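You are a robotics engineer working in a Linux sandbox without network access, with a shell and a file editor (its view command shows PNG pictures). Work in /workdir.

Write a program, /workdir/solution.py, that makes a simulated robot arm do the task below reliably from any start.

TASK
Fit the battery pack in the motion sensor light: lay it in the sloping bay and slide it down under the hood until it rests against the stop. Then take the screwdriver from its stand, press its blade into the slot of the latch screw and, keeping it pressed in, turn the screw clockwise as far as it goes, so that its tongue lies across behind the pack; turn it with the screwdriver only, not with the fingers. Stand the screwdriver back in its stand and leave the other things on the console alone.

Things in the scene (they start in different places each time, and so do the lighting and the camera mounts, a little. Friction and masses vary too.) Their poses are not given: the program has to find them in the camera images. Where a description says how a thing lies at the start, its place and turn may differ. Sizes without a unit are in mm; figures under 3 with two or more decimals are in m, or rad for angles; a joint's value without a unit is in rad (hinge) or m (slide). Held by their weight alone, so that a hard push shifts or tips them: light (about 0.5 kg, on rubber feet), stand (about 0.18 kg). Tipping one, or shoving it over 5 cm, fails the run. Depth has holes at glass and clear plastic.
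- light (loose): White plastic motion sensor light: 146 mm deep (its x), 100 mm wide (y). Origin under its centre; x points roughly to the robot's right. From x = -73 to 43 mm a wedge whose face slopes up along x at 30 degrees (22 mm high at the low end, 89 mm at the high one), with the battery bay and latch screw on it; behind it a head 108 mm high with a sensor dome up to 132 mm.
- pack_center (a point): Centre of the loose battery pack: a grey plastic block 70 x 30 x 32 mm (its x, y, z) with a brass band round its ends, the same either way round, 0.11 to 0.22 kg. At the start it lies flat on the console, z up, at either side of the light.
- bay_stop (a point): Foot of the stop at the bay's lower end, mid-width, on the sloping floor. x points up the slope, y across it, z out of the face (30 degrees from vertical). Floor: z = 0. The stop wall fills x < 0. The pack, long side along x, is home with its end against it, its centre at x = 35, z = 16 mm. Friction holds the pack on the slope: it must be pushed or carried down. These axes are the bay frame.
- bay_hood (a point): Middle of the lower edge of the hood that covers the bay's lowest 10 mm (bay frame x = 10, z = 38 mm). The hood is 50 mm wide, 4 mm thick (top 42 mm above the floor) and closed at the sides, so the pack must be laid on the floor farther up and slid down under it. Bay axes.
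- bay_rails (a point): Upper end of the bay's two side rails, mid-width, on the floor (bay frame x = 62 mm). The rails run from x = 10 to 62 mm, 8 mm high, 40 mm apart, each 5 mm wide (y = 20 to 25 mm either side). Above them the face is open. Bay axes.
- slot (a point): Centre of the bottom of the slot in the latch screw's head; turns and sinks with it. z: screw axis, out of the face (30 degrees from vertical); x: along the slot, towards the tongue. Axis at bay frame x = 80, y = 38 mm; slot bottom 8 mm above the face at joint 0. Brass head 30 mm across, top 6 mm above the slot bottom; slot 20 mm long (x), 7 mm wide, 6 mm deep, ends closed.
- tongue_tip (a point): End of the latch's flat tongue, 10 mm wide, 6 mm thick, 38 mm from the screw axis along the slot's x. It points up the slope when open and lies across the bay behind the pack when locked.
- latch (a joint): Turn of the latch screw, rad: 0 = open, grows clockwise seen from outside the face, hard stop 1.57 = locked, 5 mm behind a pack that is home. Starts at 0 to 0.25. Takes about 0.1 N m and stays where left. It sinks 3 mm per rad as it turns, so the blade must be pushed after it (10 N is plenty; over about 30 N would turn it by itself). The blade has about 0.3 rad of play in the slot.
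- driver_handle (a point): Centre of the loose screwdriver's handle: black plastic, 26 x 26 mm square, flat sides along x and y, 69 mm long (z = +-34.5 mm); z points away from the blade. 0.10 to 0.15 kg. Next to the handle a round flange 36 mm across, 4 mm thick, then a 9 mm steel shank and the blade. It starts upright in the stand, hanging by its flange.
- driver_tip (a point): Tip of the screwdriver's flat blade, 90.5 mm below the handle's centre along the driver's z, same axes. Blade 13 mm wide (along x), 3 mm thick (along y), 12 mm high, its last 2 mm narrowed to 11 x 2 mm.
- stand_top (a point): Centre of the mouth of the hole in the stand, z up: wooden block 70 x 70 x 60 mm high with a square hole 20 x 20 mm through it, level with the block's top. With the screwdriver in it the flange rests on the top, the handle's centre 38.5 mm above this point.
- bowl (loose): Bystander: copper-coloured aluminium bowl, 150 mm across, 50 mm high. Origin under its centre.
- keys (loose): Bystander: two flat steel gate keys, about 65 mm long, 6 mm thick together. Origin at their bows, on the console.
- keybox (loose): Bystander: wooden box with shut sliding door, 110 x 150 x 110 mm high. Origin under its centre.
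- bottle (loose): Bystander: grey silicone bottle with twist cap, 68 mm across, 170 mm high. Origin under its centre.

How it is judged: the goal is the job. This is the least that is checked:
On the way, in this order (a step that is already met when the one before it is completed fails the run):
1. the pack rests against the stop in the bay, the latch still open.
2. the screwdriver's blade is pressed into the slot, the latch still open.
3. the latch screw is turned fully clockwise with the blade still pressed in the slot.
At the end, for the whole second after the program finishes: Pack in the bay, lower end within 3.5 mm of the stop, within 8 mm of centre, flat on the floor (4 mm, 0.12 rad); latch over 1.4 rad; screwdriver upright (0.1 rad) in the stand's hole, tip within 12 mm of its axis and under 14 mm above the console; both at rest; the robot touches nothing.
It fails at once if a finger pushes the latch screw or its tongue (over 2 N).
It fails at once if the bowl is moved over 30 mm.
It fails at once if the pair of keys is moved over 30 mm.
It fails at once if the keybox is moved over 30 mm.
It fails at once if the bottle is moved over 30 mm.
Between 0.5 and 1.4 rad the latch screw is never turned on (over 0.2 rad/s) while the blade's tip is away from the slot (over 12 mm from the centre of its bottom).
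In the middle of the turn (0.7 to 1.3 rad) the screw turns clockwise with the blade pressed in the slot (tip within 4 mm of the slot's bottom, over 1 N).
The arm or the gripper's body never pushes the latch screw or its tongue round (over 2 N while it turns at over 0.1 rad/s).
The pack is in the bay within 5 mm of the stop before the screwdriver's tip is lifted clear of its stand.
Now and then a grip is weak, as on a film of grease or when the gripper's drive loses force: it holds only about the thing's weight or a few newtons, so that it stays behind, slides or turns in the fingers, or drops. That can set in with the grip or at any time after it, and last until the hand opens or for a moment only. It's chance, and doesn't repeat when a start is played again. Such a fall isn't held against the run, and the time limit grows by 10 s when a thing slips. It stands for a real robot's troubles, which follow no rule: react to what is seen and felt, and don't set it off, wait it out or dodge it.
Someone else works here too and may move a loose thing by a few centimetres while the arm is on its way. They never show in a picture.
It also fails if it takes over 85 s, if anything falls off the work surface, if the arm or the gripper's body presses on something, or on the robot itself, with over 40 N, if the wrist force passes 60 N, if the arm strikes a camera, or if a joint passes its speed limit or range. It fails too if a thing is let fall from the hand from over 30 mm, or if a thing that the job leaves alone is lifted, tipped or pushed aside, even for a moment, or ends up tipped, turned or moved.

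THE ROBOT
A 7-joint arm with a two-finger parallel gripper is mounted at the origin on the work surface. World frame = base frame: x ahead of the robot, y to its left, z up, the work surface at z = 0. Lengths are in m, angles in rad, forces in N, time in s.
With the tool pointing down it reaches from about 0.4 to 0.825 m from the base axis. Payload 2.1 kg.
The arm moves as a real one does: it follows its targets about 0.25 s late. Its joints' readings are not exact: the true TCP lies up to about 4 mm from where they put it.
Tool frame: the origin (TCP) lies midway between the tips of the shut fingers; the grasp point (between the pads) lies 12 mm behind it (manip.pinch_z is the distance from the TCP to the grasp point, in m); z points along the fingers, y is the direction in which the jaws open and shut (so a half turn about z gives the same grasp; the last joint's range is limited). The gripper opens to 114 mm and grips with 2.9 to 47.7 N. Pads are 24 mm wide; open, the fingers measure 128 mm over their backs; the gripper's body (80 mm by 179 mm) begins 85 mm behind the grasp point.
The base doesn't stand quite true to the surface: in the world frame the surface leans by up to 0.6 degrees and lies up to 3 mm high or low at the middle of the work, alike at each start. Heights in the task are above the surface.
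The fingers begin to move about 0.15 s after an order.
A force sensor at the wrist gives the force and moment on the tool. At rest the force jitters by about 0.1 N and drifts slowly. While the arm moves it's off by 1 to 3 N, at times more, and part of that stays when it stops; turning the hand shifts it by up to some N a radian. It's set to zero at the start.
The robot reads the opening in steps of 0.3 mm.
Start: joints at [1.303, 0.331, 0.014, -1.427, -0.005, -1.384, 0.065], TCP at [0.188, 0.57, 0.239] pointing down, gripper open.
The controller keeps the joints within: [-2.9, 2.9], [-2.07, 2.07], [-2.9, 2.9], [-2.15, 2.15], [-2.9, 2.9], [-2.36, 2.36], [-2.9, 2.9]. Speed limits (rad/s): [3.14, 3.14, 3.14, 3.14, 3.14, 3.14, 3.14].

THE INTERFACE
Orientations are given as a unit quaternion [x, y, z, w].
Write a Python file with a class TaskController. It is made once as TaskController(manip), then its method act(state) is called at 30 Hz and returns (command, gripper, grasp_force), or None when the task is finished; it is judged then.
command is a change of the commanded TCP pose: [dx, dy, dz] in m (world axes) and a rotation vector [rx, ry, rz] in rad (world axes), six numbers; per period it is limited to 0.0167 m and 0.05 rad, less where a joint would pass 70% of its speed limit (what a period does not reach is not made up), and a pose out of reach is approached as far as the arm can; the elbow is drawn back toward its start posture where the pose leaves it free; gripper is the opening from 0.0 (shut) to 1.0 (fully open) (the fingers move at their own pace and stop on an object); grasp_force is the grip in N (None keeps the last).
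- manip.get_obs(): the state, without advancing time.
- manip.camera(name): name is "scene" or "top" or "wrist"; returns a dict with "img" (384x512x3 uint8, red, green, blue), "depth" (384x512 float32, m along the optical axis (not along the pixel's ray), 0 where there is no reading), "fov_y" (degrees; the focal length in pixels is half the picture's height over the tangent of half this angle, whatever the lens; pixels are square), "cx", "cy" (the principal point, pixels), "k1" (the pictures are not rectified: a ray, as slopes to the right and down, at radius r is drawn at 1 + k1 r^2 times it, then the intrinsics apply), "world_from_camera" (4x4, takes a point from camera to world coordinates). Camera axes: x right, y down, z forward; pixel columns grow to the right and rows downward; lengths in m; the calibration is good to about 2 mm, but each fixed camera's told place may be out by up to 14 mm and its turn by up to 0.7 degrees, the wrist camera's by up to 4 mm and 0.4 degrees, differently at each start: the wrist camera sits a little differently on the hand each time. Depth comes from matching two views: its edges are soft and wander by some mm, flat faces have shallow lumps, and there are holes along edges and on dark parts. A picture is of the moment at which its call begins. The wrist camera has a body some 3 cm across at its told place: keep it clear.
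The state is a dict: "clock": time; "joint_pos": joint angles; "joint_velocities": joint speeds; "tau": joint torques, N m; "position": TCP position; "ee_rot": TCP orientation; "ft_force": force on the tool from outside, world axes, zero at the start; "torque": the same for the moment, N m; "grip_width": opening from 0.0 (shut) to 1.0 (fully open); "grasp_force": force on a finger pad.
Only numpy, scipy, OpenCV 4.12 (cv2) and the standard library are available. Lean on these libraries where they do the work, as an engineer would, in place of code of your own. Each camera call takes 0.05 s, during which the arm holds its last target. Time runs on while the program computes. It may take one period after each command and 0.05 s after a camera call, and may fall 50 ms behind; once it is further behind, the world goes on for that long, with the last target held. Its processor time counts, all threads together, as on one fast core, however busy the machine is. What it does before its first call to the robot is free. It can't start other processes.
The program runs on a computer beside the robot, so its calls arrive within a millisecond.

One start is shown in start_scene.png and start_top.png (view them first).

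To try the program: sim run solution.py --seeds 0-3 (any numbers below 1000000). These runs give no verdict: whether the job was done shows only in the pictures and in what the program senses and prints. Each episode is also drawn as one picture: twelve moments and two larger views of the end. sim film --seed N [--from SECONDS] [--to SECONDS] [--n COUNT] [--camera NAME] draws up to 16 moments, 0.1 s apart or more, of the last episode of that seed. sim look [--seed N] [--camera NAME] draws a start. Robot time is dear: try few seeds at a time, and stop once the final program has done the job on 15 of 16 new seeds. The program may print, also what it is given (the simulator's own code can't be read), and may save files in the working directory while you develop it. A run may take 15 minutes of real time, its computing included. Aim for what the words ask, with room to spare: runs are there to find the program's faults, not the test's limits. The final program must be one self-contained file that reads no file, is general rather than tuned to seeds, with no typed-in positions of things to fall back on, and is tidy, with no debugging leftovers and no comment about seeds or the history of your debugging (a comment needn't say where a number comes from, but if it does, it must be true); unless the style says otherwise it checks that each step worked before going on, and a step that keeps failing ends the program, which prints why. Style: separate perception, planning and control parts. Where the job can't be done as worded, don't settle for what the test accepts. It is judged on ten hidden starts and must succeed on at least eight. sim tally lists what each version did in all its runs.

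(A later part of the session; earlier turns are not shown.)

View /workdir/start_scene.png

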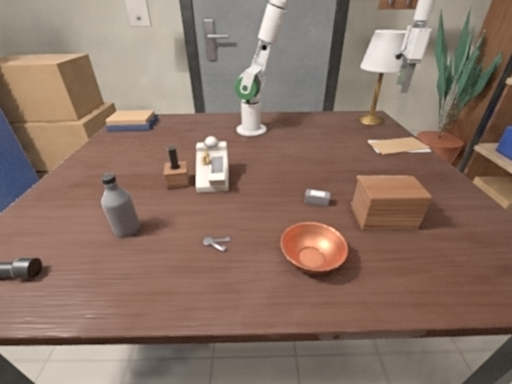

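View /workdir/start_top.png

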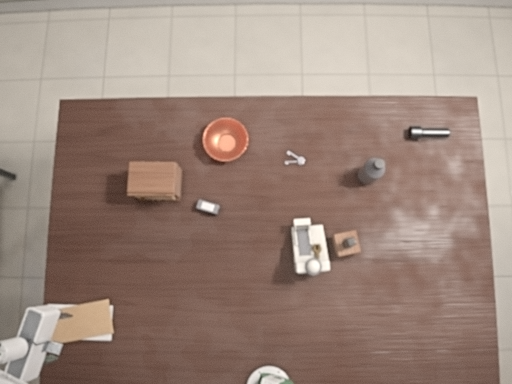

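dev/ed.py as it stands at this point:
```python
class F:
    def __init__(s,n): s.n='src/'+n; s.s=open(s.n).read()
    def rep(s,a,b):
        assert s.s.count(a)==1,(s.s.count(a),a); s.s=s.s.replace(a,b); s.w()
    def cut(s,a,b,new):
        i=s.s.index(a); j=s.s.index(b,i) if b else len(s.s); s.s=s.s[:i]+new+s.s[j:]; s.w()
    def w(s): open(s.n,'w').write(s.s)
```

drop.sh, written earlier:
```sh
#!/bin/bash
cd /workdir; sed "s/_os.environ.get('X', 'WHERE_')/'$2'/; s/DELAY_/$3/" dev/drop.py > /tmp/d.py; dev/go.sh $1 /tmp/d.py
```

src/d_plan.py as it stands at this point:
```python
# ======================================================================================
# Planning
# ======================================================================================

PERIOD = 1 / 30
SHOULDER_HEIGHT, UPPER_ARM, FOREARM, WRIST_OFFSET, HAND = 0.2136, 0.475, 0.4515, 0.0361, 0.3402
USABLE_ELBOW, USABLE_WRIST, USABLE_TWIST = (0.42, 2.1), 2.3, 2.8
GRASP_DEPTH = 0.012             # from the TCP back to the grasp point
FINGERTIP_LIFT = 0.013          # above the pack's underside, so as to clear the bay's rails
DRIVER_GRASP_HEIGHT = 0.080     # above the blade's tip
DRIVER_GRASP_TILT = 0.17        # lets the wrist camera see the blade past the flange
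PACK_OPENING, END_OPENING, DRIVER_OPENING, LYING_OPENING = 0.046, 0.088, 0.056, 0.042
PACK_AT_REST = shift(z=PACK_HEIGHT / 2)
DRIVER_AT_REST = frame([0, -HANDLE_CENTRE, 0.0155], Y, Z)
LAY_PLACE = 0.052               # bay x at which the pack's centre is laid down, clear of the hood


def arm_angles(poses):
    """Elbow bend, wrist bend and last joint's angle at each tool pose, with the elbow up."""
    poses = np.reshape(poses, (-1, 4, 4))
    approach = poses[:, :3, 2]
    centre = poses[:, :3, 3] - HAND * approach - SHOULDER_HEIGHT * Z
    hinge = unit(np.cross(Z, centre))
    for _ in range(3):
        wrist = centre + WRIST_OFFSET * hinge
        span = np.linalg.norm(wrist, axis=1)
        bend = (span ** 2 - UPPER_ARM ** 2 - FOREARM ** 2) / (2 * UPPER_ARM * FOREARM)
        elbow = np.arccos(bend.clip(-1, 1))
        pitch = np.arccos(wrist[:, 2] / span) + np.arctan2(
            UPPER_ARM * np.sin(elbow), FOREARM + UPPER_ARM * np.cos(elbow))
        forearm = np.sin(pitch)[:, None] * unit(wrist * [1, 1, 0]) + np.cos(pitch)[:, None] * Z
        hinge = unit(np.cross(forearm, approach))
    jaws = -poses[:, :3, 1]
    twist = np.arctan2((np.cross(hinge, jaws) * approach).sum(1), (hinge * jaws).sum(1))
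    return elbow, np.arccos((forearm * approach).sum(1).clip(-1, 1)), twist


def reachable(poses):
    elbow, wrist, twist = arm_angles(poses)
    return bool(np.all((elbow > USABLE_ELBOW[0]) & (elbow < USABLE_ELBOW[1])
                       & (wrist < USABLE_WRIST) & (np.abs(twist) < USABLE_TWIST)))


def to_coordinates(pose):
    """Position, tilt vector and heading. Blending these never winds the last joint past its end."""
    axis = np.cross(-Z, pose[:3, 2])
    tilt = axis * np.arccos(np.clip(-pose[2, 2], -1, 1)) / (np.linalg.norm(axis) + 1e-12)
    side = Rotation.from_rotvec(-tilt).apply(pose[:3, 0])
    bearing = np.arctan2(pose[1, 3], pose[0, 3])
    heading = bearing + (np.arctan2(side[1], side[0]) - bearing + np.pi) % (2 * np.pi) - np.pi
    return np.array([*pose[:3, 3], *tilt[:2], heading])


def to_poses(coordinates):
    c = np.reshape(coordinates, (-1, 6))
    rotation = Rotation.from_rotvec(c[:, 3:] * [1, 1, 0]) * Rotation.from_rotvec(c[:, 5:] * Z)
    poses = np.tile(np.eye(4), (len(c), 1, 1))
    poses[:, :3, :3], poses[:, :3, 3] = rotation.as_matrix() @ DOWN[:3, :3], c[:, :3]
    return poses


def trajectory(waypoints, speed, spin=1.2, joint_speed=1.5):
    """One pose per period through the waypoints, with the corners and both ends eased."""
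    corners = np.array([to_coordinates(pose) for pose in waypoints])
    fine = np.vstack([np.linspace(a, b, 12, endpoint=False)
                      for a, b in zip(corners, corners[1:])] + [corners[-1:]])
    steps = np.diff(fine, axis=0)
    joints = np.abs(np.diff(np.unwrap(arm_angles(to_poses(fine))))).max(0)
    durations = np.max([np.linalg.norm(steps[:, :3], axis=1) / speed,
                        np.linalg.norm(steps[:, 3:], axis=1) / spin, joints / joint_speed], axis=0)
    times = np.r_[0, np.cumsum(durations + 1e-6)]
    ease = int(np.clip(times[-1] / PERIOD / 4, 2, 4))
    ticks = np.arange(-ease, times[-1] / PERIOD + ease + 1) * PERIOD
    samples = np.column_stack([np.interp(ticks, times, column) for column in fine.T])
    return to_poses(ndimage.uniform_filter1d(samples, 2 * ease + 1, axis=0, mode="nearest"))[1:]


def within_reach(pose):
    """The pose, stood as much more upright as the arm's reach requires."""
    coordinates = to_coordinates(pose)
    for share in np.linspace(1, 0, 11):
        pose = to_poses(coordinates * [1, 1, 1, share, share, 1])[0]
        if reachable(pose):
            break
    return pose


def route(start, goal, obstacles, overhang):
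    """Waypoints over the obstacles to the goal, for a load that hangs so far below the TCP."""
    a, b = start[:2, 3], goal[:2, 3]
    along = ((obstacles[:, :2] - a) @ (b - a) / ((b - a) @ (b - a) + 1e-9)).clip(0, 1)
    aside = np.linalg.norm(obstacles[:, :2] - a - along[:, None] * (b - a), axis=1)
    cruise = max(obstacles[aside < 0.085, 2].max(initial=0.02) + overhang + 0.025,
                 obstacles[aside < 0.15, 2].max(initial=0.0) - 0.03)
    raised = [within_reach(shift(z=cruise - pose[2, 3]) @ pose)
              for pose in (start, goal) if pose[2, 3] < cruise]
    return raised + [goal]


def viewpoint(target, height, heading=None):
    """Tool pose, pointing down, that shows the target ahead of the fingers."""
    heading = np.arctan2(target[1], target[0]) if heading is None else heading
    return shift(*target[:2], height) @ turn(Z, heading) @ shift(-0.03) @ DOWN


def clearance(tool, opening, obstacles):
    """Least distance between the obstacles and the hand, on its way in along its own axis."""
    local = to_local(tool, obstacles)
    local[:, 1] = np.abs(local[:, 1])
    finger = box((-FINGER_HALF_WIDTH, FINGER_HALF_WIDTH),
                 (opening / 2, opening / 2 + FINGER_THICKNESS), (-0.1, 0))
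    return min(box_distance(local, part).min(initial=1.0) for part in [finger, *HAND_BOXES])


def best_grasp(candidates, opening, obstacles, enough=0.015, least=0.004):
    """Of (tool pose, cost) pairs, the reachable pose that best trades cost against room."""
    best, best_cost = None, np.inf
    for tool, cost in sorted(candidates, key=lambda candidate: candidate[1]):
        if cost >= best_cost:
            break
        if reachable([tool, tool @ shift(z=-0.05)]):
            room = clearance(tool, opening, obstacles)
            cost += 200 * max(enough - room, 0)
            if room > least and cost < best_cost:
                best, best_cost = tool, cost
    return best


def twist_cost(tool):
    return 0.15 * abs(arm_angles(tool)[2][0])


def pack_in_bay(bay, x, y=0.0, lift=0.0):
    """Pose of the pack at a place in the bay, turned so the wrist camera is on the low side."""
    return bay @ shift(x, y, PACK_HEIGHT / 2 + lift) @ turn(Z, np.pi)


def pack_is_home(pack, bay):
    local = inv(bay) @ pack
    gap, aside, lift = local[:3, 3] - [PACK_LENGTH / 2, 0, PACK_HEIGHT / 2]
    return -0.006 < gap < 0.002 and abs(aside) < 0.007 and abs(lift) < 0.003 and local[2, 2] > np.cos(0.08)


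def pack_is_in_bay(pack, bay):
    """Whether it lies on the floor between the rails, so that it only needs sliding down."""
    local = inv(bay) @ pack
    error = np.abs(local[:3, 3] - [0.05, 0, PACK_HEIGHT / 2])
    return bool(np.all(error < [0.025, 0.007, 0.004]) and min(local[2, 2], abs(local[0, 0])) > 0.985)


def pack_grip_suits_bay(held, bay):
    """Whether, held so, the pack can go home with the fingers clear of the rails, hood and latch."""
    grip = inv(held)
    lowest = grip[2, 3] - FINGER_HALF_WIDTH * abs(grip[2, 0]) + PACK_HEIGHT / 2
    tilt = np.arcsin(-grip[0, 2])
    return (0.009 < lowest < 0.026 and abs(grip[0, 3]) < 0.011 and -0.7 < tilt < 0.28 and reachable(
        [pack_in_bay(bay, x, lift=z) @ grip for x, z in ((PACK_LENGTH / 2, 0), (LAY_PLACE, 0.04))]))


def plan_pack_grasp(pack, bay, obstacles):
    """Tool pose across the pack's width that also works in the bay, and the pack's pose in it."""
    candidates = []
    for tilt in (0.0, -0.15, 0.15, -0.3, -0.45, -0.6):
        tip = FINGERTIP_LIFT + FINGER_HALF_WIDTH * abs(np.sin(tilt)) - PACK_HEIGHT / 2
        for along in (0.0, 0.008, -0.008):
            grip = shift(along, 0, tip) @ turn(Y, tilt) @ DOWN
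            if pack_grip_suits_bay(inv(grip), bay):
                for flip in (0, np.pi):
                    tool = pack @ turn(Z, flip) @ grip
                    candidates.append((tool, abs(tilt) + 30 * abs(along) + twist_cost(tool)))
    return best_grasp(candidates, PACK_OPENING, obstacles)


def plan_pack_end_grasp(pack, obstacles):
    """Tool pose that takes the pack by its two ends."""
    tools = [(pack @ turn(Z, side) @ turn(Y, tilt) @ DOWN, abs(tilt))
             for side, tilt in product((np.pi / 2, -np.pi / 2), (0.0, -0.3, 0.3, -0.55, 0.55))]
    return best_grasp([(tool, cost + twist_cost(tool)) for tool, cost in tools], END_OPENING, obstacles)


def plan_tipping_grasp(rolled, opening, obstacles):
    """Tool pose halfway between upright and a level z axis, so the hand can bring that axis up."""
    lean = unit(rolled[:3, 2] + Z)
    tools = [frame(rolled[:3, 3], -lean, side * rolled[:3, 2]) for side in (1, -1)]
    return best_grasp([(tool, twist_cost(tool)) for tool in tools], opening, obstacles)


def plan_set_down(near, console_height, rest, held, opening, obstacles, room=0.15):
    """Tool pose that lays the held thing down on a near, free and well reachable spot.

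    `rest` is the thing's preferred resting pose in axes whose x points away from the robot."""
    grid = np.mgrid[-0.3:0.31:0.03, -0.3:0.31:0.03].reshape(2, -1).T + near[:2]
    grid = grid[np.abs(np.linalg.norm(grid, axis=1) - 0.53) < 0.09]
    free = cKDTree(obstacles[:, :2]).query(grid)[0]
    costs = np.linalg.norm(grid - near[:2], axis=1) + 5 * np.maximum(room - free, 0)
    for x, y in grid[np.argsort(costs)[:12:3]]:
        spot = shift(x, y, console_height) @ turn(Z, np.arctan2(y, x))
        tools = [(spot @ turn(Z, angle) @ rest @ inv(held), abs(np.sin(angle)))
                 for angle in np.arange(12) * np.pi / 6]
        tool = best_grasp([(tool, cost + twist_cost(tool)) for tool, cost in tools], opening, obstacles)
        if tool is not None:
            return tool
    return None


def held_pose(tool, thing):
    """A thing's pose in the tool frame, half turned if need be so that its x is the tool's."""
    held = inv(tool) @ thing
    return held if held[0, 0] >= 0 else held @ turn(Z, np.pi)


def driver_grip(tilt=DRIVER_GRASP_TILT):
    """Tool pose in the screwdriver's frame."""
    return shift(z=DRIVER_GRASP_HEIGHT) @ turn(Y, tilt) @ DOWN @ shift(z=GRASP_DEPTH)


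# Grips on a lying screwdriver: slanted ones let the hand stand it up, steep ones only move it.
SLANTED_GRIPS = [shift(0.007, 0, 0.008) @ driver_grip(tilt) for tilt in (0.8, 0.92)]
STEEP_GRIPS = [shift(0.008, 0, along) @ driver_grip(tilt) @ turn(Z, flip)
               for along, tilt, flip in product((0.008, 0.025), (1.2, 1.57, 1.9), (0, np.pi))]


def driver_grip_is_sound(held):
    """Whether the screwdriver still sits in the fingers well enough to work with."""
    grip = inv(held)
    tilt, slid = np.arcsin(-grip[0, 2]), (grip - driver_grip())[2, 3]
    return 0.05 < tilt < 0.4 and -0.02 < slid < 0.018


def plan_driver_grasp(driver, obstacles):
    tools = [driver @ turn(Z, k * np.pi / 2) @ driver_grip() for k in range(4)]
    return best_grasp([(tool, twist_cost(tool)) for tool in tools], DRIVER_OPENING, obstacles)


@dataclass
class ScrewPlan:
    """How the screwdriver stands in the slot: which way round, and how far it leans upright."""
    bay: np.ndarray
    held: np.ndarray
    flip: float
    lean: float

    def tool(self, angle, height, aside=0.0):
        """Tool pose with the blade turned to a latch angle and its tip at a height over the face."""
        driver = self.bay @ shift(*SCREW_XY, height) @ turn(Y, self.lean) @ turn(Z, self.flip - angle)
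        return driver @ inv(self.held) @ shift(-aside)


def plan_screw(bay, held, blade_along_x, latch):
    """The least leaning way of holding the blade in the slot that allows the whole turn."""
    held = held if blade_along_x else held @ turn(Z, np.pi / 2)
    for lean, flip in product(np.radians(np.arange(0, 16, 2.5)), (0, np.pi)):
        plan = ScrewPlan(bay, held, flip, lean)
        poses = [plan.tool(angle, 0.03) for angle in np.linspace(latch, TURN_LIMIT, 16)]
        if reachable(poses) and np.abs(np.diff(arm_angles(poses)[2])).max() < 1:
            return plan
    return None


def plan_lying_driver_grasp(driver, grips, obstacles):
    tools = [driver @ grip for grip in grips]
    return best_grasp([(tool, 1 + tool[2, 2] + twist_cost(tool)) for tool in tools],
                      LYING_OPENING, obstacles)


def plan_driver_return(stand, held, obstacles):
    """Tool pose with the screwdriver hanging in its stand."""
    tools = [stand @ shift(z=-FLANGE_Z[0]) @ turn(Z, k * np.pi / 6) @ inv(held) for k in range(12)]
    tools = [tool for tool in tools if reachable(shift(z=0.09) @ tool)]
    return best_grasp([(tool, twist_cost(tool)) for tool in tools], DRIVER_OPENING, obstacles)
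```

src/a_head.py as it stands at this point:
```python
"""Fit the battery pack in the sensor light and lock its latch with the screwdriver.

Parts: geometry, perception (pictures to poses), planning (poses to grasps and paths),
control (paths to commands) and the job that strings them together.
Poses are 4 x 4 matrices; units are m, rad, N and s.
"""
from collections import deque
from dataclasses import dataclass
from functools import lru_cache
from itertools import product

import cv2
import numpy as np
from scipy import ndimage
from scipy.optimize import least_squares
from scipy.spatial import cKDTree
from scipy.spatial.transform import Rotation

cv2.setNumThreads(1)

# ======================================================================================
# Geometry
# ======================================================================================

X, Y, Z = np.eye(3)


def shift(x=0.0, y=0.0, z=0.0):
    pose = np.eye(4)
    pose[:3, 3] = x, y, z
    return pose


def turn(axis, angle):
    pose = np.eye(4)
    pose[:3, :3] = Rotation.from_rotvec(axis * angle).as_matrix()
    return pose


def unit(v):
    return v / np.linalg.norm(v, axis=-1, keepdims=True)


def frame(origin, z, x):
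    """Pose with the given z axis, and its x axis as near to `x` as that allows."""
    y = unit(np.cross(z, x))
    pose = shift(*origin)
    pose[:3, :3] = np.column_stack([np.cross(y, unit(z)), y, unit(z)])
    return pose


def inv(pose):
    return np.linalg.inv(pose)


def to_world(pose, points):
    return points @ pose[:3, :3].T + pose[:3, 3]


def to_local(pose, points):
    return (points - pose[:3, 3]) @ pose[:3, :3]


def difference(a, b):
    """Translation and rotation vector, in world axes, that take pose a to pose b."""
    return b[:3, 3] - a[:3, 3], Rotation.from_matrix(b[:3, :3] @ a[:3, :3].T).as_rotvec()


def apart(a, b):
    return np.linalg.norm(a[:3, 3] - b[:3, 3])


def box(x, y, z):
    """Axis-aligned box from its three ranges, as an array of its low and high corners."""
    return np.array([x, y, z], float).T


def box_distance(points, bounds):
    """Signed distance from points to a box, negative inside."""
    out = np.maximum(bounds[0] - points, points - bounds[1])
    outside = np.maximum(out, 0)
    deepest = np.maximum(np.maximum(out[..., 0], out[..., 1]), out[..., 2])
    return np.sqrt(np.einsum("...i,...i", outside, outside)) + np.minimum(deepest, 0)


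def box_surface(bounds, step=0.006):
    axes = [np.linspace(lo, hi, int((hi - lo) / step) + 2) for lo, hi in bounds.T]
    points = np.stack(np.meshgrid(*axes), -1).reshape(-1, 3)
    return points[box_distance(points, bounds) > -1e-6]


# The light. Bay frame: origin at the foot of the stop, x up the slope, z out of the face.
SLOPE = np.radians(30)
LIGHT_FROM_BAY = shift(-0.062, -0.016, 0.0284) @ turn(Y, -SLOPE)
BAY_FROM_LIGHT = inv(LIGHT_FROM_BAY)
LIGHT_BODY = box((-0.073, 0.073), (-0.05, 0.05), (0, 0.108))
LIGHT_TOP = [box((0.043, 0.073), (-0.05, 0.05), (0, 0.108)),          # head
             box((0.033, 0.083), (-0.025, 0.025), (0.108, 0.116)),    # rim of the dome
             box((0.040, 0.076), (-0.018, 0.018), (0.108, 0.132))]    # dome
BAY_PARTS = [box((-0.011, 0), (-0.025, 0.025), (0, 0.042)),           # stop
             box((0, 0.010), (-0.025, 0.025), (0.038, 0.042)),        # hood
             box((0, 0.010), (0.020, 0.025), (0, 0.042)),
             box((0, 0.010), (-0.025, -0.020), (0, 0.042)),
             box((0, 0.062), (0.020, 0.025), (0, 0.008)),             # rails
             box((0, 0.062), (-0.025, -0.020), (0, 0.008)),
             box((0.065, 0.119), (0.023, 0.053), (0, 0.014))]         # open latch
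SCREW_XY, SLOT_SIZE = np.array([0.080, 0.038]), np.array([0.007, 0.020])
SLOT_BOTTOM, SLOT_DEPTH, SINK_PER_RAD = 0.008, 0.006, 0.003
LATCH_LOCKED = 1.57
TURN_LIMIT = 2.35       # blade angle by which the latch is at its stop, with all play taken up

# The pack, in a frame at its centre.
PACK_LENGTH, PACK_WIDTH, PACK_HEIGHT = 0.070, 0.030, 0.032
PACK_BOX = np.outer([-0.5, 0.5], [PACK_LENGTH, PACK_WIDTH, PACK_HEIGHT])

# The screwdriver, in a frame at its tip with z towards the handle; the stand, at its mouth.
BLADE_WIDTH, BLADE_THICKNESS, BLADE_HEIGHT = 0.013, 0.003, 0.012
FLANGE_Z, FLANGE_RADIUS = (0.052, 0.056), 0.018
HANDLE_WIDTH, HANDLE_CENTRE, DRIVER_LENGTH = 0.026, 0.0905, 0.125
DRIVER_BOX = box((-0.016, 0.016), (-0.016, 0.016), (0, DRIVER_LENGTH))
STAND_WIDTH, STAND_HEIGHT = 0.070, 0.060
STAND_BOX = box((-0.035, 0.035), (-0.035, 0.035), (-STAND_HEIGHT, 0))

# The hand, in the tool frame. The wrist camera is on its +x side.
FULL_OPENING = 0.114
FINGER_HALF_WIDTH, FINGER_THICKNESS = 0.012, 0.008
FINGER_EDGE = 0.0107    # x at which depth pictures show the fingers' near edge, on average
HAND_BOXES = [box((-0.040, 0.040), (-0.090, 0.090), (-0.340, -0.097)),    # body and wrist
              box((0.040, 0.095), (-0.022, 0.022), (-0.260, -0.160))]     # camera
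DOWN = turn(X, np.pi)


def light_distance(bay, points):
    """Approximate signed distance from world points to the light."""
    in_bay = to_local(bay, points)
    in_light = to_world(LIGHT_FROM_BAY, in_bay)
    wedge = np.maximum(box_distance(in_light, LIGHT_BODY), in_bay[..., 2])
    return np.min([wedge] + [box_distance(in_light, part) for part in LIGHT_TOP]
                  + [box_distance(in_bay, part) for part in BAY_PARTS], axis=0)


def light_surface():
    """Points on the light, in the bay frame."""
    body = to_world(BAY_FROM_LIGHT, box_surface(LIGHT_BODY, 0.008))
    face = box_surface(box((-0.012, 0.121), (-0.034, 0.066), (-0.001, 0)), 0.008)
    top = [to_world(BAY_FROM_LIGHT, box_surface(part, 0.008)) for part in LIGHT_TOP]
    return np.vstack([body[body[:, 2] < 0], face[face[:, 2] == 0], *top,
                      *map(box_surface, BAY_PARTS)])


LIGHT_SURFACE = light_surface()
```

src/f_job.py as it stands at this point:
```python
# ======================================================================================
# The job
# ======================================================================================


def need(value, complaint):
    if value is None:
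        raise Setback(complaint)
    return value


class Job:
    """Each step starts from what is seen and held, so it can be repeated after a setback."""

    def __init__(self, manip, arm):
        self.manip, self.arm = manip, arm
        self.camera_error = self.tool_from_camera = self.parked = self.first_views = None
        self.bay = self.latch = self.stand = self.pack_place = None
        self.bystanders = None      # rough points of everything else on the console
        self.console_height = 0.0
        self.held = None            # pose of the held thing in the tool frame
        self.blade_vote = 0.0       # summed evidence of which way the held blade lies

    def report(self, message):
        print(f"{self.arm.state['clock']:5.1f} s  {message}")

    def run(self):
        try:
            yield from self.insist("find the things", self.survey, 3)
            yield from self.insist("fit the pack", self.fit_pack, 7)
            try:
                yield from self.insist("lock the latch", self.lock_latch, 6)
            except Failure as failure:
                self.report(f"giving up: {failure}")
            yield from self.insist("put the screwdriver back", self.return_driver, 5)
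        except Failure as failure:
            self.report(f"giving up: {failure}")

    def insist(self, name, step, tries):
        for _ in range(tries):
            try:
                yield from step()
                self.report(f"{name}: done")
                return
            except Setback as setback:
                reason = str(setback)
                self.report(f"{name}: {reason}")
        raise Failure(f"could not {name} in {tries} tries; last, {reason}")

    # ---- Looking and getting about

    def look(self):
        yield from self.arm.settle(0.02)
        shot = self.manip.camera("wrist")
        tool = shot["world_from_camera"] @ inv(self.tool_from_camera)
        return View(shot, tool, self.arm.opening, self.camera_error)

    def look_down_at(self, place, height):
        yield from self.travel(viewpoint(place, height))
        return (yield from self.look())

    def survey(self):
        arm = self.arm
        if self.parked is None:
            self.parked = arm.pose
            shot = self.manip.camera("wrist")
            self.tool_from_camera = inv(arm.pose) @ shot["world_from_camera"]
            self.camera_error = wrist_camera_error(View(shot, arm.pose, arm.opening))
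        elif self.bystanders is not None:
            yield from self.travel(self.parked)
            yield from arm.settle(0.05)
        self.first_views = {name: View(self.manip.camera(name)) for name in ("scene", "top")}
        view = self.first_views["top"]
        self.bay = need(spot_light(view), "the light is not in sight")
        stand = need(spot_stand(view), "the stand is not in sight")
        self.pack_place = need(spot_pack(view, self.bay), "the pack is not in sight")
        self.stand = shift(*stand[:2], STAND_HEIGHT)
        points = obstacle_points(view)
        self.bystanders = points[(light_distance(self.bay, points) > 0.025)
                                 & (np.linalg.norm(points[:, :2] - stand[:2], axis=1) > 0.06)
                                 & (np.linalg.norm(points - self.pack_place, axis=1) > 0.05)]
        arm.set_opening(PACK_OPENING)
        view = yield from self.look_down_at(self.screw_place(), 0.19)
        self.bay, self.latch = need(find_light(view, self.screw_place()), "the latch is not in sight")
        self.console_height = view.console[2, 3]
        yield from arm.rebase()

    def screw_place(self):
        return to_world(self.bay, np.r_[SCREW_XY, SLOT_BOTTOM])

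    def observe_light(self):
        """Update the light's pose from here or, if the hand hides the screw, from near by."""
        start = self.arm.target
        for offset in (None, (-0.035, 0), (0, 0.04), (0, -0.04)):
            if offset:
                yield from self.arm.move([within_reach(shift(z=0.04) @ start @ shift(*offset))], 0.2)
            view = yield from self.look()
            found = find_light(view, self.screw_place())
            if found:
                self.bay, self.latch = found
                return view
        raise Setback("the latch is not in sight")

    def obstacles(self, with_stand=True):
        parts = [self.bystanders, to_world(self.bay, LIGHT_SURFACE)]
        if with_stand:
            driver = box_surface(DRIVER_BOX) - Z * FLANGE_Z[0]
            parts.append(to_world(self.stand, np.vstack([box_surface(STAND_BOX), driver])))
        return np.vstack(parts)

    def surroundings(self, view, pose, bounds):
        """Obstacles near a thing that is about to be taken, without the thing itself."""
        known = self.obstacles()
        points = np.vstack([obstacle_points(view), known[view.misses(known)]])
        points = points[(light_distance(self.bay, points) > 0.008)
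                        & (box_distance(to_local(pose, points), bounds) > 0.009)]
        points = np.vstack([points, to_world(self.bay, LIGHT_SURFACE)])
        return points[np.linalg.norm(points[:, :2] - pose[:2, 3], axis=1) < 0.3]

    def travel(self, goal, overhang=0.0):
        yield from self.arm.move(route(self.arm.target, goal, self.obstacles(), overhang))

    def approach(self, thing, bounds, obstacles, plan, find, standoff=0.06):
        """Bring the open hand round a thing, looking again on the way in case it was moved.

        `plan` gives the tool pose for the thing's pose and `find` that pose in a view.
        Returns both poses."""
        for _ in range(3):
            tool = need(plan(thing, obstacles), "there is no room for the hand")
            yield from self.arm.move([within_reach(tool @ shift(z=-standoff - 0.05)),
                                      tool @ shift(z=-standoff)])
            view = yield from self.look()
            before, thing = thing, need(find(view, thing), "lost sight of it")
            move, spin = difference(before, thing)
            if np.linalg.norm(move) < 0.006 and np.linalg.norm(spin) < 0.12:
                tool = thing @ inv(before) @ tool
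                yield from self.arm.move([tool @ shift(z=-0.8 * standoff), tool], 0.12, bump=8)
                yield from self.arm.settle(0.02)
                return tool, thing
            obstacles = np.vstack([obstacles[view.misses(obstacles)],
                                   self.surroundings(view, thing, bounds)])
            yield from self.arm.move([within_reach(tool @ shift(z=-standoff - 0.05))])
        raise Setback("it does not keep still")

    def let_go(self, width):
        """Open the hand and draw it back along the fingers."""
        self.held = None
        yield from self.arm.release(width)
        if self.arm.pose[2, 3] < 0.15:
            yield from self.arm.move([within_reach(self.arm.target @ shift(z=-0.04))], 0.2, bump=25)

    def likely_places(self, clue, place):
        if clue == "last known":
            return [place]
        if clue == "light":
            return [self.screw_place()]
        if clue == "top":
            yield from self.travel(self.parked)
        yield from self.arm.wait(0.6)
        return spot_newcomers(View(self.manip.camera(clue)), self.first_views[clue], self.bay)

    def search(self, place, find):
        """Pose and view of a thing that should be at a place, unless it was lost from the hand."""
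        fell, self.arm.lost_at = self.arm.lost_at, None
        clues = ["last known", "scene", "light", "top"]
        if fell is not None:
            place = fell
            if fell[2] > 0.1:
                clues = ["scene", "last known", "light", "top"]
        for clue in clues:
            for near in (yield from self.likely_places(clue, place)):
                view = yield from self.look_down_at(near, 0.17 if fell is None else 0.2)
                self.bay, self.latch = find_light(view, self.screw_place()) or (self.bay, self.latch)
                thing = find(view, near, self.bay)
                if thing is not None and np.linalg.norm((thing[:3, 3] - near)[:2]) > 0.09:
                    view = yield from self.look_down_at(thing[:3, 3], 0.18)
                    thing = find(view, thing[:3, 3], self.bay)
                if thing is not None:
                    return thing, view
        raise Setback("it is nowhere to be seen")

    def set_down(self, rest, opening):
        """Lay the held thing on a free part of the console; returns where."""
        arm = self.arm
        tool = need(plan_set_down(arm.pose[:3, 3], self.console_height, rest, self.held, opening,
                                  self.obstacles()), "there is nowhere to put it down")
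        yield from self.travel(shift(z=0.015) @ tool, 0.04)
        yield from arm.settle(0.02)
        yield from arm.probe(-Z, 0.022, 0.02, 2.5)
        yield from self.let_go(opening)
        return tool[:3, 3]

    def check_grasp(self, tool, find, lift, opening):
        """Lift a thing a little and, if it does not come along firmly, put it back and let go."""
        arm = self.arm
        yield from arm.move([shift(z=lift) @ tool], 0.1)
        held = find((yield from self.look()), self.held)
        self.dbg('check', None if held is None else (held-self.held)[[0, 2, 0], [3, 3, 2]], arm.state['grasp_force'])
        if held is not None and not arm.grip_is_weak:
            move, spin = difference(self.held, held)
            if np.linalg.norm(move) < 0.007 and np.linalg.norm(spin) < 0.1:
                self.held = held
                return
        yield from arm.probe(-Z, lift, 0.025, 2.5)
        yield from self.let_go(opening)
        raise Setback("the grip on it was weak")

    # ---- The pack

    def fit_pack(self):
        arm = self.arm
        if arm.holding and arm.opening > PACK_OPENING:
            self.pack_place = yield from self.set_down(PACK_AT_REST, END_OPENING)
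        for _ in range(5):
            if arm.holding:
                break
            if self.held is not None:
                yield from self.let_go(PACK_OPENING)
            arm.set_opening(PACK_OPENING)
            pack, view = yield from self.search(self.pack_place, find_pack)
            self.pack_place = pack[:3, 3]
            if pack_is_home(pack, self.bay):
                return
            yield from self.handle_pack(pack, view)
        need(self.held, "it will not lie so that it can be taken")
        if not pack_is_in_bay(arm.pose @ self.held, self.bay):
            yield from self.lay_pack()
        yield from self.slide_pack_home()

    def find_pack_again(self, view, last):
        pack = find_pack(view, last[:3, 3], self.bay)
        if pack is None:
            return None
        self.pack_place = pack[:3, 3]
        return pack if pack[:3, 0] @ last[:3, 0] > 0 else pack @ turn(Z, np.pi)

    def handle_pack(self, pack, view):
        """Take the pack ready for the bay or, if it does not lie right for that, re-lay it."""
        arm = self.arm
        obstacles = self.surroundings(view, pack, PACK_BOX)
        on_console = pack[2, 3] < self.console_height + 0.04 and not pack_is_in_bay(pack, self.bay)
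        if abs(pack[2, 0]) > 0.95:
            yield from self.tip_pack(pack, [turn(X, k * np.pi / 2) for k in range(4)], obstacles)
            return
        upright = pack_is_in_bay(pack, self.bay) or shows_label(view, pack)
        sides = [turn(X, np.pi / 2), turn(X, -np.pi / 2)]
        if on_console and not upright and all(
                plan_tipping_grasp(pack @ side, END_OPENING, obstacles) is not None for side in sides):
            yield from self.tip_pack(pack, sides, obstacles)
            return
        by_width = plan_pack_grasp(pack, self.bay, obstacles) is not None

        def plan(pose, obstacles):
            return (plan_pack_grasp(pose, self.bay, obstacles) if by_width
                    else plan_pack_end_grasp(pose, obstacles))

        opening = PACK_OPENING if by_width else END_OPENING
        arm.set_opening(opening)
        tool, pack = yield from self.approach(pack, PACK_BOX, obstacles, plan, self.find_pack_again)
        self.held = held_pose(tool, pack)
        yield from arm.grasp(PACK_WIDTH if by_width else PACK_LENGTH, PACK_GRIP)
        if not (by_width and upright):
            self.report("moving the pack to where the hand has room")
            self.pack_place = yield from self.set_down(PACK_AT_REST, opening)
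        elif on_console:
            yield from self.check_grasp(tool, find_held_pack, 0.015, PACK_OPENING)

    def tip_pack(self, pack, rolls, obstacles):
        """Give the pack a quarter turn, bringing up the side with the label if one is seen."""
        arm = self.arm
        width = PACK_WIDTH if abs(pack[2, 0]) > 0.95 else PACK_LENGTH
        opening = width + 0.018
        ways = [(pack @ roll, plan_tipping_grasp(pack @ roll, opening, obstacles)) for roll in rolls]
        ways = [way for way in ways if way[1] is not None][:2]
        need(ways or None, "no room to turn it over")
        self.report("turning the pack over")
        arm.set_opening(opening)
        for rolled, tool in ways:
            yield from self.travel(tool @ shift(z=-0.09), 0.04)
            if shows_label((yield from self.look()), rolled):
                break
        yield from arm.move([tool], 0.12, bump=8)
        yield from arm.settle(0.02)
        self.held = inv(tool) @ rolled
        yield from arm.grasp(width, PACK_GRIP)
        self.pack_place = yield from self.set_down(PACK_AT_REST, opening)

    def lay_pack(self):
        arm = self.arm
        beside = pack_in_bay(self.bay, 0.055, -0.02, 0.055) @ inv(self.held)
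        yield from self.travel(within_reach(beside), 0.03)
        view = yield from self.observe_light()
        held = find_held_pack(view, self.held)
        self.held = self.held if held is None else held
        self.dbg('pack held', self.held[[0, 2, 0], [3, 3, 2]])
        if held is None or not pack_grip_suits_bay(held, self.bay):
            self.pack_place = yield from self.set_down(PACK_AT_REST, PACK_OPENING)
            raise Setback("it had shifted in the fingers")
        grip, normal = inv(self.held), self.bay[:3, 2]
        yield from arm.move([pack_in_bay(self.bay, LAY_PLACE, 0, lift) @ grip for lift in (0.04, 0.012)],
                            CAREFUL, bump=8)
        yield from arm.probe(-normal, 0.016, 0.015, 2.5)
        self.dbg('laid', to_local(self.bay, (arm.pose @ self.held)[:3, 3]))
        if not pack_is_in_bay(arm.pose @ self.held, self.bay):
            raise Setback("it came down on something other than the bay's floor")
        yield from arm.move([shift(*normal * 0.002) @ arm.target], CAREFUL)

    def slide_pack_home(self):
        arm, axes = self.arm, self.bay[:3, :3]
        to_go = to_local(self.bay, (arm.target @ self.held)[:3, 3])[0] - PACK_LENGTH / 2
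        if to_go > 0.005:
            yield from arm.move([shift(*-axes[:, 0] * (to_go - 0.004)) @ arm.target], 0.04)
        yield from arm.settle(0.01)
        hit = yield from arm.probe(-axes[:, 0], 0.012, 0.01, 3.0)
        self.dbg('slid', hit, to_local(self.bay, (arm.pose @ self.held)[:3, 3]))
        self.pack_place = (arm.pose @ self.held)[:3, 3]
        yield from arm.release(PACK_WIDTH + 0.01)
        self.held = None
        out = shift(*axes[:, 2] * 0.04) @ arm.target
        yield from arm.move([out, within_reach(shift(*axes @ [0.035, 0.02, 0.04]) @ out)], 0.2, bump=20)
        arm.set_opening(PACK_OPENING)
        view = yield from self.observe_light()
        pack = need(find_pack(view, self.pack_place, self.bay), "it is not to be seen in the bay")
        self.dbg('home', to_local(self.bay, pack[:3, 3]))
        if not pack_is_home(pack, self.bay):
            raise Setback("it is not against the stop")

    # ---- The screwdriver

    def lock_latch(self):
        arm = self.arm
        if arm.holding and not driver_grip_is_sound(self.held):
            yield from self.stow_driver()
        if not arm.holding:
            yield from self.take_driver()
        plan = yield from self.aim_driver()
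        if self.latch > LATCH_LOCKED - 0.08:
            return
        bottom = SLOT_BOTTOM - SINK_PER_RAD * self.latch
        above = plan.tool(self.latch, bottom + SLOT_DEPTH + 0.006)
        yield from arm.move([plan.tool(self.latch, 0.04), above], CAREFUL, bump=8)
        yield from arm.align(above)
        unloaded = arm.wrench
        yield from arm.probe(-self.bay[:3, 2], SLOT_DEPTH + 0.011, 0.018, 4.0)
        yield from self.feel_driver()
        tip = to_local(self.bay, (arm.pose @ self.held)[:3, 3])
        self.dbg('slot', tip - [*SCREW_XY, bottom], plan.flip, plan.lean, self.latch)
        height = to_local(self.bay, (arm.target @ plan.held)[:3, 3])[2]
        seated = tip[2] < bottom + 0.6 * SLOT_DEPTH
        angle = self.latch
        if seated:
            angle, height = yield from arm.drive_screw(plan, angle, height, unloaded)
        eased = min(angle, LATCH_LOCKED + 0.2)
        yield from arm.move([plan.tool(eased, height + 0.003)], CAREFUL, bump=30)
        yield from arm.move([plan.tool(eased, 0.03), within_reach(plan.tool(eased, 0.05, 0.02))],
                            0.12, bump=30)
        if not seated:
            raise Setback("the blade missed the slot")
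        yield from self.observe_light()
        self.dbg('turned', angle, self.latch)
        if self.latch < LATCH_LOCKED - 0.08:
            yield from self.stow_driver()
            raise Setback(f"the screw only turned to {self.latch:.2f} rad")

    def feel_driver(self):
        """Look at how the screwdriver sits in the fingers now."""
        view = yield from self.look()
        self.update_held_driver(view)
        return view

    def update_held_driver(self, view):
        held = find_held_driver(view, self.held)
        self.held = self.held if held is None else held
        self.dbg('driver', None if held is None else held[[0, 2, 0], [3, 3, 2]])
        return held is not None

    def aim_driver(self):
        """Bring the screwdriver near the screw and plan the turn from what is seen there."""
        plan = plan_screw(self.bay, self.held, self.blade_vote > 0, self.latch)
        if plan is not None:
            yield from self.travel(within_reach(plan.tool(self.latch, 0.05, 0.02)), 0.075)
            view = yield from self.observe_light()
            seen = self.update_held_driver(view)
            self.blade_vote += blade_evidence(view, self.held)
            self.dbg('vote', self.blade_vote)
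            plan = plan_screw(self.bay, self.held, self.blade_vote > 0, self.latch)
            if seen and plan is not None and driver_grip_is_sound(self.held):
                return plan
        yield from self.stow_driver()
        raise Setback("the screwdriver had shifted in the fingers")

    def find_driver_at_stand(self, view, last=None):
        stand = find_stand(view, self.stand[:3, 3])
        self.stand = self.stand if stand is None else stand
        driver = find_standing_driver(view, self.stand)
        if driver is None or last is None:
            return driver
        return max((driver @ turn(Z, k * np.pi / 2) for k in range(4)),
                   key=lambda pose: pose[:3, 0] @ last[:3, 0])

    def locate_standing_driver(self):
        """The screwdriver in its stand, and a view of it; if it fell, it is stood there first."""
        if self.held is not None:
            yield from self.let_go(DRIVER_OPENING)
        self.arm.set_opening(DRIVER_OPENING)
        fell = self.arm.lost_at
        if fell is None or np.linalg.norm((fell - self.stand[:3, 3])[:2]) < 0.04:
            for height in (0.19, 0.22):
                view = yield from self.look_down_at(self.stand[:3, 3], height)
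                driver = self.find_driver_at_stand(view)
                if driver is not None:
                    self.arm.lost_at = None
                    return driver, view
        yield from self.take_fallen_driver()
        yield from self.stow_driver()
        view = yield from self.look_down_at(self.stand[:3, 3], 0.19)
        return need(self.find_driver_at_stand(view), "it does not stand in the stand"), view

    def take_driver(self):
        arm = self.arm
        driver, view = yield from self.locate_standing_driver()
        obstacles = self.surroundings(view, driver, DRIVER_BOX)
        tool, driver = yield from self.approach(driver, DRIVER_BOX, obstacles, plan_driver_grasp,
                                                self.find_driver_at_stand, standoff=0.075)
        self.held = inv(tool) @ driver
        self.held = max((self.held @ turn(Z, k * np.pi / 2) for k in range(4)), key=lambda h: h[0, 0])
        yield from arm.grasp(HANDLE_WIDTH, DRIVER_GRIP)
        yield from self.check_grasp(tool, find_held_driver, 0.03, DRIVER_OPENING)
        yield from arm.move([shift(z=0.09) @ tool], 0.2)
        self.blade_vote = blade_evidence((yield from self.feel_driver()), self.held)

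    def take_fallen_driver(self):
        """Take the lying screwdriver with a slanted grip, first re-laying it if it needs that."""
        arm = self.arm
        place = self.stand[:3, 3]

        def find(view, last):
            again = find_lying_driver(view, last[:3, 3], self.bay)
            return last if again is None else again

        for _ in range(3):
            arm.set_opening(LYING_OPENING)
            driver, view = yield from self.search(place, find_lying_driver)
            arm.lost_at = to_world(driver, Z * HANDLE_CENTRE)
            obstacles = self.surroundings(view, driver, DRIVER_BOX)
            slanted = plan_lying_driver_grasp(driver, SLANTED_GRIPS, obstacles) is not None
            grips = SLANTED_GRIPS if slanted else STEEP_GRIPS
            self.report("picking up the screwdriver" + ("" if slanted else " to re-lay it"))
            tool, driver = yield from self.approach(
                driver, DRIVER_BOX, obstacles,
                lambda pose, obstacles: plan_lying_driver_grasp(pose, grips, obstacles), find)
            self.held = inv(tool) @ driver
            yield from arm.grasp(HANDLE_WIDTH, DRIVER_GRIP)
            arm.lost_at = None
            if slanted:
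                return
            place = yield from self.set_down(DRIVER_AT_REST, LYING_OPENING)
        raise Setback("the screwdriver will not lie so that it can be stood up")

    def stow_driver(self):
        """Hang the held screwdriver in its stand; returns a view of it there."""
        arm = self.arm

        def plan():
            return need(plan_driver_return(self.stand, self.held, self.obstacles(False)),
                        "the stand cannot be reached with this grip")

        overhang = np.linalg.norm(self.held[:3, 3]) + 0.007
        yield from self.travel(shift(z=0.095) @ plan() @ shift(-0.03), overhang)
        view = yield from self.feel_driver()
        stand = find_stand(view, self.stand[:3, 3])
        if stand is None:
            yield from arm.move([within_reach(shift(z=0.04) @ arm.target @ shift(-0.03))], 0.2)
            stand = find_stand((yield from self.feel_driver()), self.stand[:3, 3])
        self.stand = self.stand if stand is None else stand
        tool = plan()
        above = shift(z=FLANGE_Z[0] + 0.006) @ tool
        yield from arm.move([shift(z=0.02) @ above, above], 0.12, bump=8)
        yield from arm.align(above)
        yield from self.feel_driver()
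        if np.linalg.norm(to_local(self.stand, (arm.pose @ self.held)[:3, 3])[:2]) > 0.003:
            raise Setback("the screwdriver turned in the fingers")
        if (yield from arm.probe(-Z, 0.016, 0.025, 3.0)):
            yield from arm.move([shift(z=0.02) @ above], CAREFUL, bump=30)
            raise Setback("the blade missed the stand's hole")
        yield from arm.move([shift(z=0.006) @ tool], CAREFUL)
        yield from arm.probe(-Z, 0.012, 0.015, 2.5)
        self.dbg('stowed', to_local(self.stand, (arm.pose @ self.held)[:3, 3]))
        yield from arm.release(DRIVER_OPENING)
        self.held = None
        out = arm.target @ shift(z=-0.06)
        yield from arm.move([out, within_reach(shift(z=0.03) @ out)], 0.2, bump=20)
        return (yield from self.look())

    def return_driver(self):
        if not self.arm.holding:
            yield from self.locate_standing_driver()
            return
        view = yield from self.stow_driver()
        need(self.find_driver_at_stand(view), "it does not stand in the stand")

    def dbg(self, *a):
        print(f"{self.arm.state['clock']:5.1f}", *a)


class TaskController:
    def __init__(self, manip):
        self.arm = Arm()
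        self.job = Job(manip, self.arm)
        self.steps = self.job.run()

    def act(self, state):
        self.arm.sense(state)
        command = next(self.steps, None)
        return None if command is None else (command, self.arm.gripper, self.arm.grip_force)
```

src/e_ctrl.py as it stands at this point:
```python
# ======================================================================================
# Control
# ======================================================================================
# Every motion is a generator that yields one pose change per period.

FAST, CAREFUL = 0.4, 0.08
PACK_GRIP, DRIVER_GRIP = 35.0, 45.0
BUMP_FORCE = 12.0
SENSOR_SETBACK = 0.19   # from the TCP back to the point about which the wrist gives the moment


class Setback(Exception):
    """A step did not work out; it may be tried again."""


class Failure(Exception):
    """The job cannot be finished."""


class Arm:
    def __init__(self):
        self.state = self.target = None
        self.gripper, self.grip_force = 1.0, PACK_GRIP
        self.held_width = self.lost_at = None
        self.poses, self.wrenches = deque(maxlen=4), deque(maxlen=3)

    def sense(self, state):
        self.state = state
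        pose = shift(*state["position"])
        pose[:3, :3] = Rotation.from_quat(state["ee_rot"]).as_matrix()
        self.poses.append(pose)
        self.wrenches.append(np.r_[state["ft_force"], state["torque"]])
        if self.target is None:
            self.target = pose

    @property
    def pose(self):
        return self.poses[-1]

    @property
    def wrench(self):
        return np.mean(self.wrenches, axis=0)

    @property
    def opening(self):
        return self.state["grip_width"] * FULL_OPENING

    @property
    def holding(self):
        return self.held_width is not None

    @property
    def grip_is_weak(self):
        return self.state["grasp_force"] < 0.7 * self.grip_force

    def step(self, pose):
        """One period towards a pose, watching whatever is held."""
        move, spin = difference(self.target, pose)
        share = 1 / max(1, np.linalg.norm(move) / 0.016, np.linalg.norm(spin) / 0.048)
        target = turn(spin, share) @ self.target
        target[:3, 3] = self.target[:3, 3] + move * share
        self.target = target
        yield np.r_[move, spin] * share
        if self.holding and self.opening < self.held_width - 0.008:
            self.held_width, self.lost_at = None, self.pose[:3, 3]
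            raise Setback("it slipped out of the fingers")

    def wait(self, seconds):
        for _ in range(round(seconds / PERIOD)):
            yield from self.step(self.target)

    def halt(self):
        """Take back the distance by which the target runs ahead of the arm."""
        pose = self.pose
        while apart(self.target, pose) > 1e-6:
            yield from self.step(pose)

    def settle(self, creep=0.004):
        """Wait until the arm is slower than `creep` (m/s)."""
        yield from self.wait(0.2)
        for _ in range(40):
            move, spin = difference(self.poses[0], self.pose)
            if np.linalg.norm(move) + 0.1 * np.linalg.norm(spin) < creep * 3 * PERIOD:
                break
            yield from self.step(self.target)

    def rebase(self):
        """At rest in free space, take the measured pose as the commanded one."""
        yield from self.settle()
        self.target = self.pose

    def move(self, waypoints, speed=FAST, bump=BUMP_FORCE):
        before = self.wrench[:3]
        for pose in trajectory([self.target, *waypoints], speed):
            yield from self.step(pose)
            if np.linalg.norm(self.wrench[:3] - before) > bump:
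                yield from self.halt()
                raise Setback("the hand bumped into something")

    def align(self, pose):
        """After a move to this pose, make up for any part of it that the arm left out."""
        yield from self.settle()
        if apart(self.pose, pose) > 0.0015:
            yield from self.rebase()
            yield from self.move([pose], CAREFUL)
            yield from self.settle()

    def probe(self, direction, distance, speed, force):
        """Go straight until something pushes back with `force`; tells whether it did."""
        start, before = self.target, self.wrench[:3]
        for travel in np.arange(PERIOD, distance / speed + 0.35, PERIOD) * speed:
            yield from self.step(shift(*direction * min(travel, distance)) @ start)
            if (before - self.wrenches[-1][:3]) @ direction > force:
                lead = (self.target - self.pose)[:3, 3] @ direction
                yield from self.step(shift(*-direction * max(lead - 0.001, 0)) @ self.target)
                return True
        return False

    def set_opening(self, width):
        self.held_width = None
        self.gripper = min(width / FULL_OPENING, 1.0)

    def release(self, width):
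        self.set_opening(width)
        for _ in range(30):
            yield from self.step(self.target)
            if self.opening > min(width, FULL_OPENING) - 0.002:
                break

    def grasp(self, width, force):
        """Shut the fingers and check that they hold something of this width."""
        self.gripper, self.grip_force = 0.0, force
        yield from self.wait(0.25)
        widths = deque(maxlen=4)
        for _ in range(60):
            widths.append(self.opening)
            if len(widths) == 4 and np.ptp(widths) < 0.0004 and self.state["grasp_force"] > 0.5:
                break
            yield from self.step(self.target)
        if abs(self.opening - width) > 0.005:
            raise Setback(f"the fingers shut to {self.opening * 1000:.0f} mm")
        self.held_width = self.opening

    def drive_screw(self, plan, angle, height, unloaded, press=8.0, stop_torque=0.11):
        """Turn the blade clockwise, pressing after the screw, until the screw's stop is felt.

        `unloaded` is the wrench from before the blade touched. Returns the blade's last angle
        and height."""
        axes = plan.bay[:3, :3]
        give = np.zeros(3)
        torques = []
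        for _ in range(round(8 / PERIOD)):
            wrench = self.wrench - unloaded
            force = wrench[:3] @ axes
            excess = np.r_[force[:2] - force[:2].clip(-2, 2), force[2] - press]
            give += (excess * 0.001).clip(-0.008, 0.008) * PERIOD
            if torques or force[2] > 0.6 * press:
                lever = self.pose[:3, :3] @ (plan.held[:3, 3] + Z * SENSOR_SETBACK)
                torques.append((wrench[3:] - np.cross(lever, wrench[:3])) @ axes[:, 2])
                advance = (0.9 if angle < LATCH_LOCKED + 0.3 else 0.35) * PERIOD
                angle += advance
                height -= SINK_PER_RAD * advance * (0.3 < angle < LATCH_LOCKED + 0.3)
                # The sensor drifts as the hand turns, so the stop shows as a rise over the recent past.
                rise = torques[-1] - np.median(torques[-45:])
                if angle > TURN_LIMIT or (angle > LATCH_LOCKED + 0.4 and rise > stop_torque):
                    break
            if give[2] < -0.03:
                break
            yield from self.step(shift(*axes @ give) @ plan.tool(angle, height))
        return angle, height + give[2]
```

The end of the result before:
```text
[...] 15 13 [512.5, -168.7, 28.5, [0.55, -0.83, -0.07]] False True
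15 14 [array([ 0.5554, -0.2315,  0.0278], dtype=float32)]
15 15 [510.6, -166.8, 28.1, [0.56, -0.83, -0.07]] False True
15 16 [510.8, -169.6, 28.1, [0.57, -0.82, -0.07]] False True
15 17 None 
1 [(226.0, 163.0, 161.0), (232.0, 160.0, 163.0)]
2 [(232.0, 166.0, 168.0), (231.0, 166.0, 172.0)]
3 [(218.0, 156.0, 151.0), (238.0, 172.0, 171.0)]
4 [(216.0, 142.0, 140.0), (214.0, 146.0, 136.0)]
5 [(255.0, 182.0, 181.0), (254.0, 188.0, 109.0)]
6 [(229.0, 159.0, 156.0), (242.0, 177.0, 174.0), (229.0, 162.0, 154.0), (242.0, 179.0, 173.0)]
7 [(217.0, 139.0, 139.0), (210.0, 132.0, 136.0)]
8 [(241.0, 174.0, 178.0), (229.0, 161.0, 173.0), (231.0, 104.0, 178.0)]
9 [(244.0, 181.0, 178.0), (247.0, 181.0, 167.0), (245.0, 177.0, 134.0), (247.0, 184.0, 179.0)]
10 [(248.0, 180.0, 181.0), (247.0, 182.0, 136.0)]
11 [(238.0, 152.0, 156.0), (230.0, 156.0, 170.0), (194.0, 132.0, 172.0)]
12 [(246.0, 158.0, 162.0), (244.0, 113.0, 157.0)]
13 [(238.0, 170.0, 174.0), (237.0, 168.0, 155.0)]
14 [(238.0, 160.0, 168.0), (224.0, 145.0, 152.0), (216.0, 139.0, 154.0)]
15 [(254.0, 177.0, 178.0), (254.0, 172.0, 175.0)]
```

```bash
cd /workdir; python3 - <<'E'
import sys;sys.path.insert(0,'dev')
from ed import F
f=F('d_plan.py')
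f.rep("        if reachable([tool, tool @ shift(z=-0.05)]):","        if reachable([tool, tool @ shift(z=-0.05)]) and to_world(tool, HAND_CORNERS)[:, 2].min() > 0.02:")
f=F('a_head.py')
f.rep("DOWN = turn","HAND_CORNERS = np.array([corner for part in HAND_BOXES for corner in product(*part.T)])\nDOWN = turn")
f=F('f_job.py')
f.rep("upright = pack_is_in_bay(pack, self.bay) or shows_label(view, pack)","upright = arm.losses == 0 or pack_is_in_bay(pack, self.bay) or shows_label(view, pack)")
f=F('e_ctrl.py')
f.rep("        self.held_width = self.lost_at = None\n","        self.held_width = self.lost_at = None\n        self.losses = 0\n")
f.rep("""self.pose[:3, 3]
            raise""","""self.pose[:3, 3]
            self.losses += 1
            raise""")
E
dev/drop.sh 13-15 aim_driver 1.0 | grep -v -E "driver \[|check|vote|laid|slid|held";  dev/drop.sh 16-17 lay_pack 0.9 | grep -v -E "driver \[|check|vote|laid|slid|held"
```

```text
seed 13: stopped at 85.00 s: out of time (85.0 s, 0.09 s of it while the program computed)
  peaks (forces smoothed over 0.04 s; joint_speed as a share of its limit): {'wrist_N': 9.5, 'joint_speed': 0.5}; upsets: ['pack was moved 32 mm at 2.3 s']
  printed:
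      3.4 s  find the things: done
     16.3 home [0.0343 0.0002 0.0158]
     16.3 s  fit the pack: done
     25.5 s  lock the latch: it slipped out of the fingers
     36.1 s  picking up the screwdriver to re-lay it
     49.6 s  picking up the screwdriver
     63.9 stowed [-0.0005 -0.     -0.0544]
     78.2 slot [ 0.0002  0.0002 -0.0006] 3.141592653589793 0.04363323129985824 0.003742111124783065
     83.4 turned 2.360408777791453 1.5691713631074546
     83.4 s  lock the latch: done
seed 14: ran (83.77 s)
  peaks (forces smoothed over 0.04 s; joint_speed as a share of its limit): {'wrist_N': 11.5, 'joint_speed': 0.48}
  printed:
      3.4 s  find the things: done
     15.9 home [ 0.034  -0.0001  0.016 ]
     15.9 s  fit the pack: done
     23.9 s  lock the latch: it slipped out of the fingers
     26.4 s  picking up the screwdriver to re-lay it
     30.3 s  lock the latch: it slipped out of the fingers
     32.9 s  picking up the screwdriver to re-lay it
     44.7 s  picking up the screwdriver
     55.7 stowed [-0.0008  0.0006 -0.0532]
     70.2 slot [-0.0005 -0.0002 -0.    ] 0 0.04363323129985824 0.13232942264616598
     75.3 turned 2.3506627559795024 1.5692298503438216
     75.3 s  lock the latch: done
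     81.0 stowed [-0.0005  0.0004 -0.0515]
     82.4 s  put the screwdriver back: done
seed 15: stopped at 95.01 s: out of time (95.01 s)
  peaks (forces smoothed over 0.04 s; joint_speed as a share of its limit): {'wrist_N': 8.36, 'joint_speed': 0.5}
  printed:
      3.4 s  find the things: done
      8.2 s  fit the pack: it slipped out of the fingers
     20.9 home [ 0.034  -0.0011  0.0158]
     20.9 s  fit the pack: done
     29.2 s  lock the latch: the grip on it was weak
     37.8 s  lock the latch: it slipped out of the fingers
     41.9 s  picking up the screwdriver to re-lay it
     52.8 s  picking up the screwdriver
     55.6 s  lock the latch: there is no room for the hand
     57.8 s  picking up the screwdriver
     60.6 s  lock the latch: there is no room for the hand
     63.6 s  picking up the screwdriver
     77.5 stowed [-0.0007  0.0007 -0.0552]
     93.6 slot [-0.0002  0.0002 -0.0012] 3.141592653589793 0.0 0.001218213197570872
seed 13 drawn, picture: /workdir/pics/film_51_13.png
seed 14 drawn, picture: /workdir/pics/film_51_14.png
seed 15 drawn, picture: /workdir/pics/film_51_15.png
3 run
seed 16: ran (48.55 s)
  peaks (forces smoothed over 0.04 s; joint_speed as a share of its limit): {'wrist_N': 8.47, 'joint_speed': 0.43}; upsets: ['pack was moved 20 mm at 4.1 s']
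  printed:
      3.4 s  find the things: done
     10.4 s  fit the pack: it slipped out of the fingers
     23.2 home [0.0333 0.0006 0.0161]
     23.2 s  fit the pack: done
     33.6 slot [ 0.0001  0.0002 -0.0004] 3.141592653589793 0.04363323129985824 0.03607625500278022
     38.6 turned 2.316076255002783 1.580284721505147
     38.6 s  lock the latch: done
     45.7 stowed [-0.0006  0.0001 -0.0523]
     47.2 s  put the screwdriver back: done
seed 17: ran (74.7 s)
  peaks (forces smoothed over 0.04 s; joint_speed as a share of its limit): {'wrist_N': 10.27, 'joint_speed': 0.52}
  printed:
      3.2 s  find the things: done
     10.8 s  fit the pack: it slipped out of the fingers
     16.5 s  moving the pack to where the hand has room
     21.1 s  turning the pack over
     37.5 s  fit the pack: the grip on it was weak
     49.6 home [0.0339 0.0012 0.0161]
     49.6 s  fit the pack: done
     60.8 slot [-0.0004 -0.0006 -0.0006] 3.141592653589793 0.0 0.14737615018611416
     65.7 turned 2.3307094835194504 1.5660730936596199
     65.7 s  lock the latch: done
     71.8 stowed [ 0.0001 -0.0001 -0.0522]
     73.3 s  put the screwdriver back: done
seed 16 drawn, picture: /workdir/pics/film_53_16.png
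seed 17 drawn, picture: /workdir/pics/film_53_17.png
2 run
```

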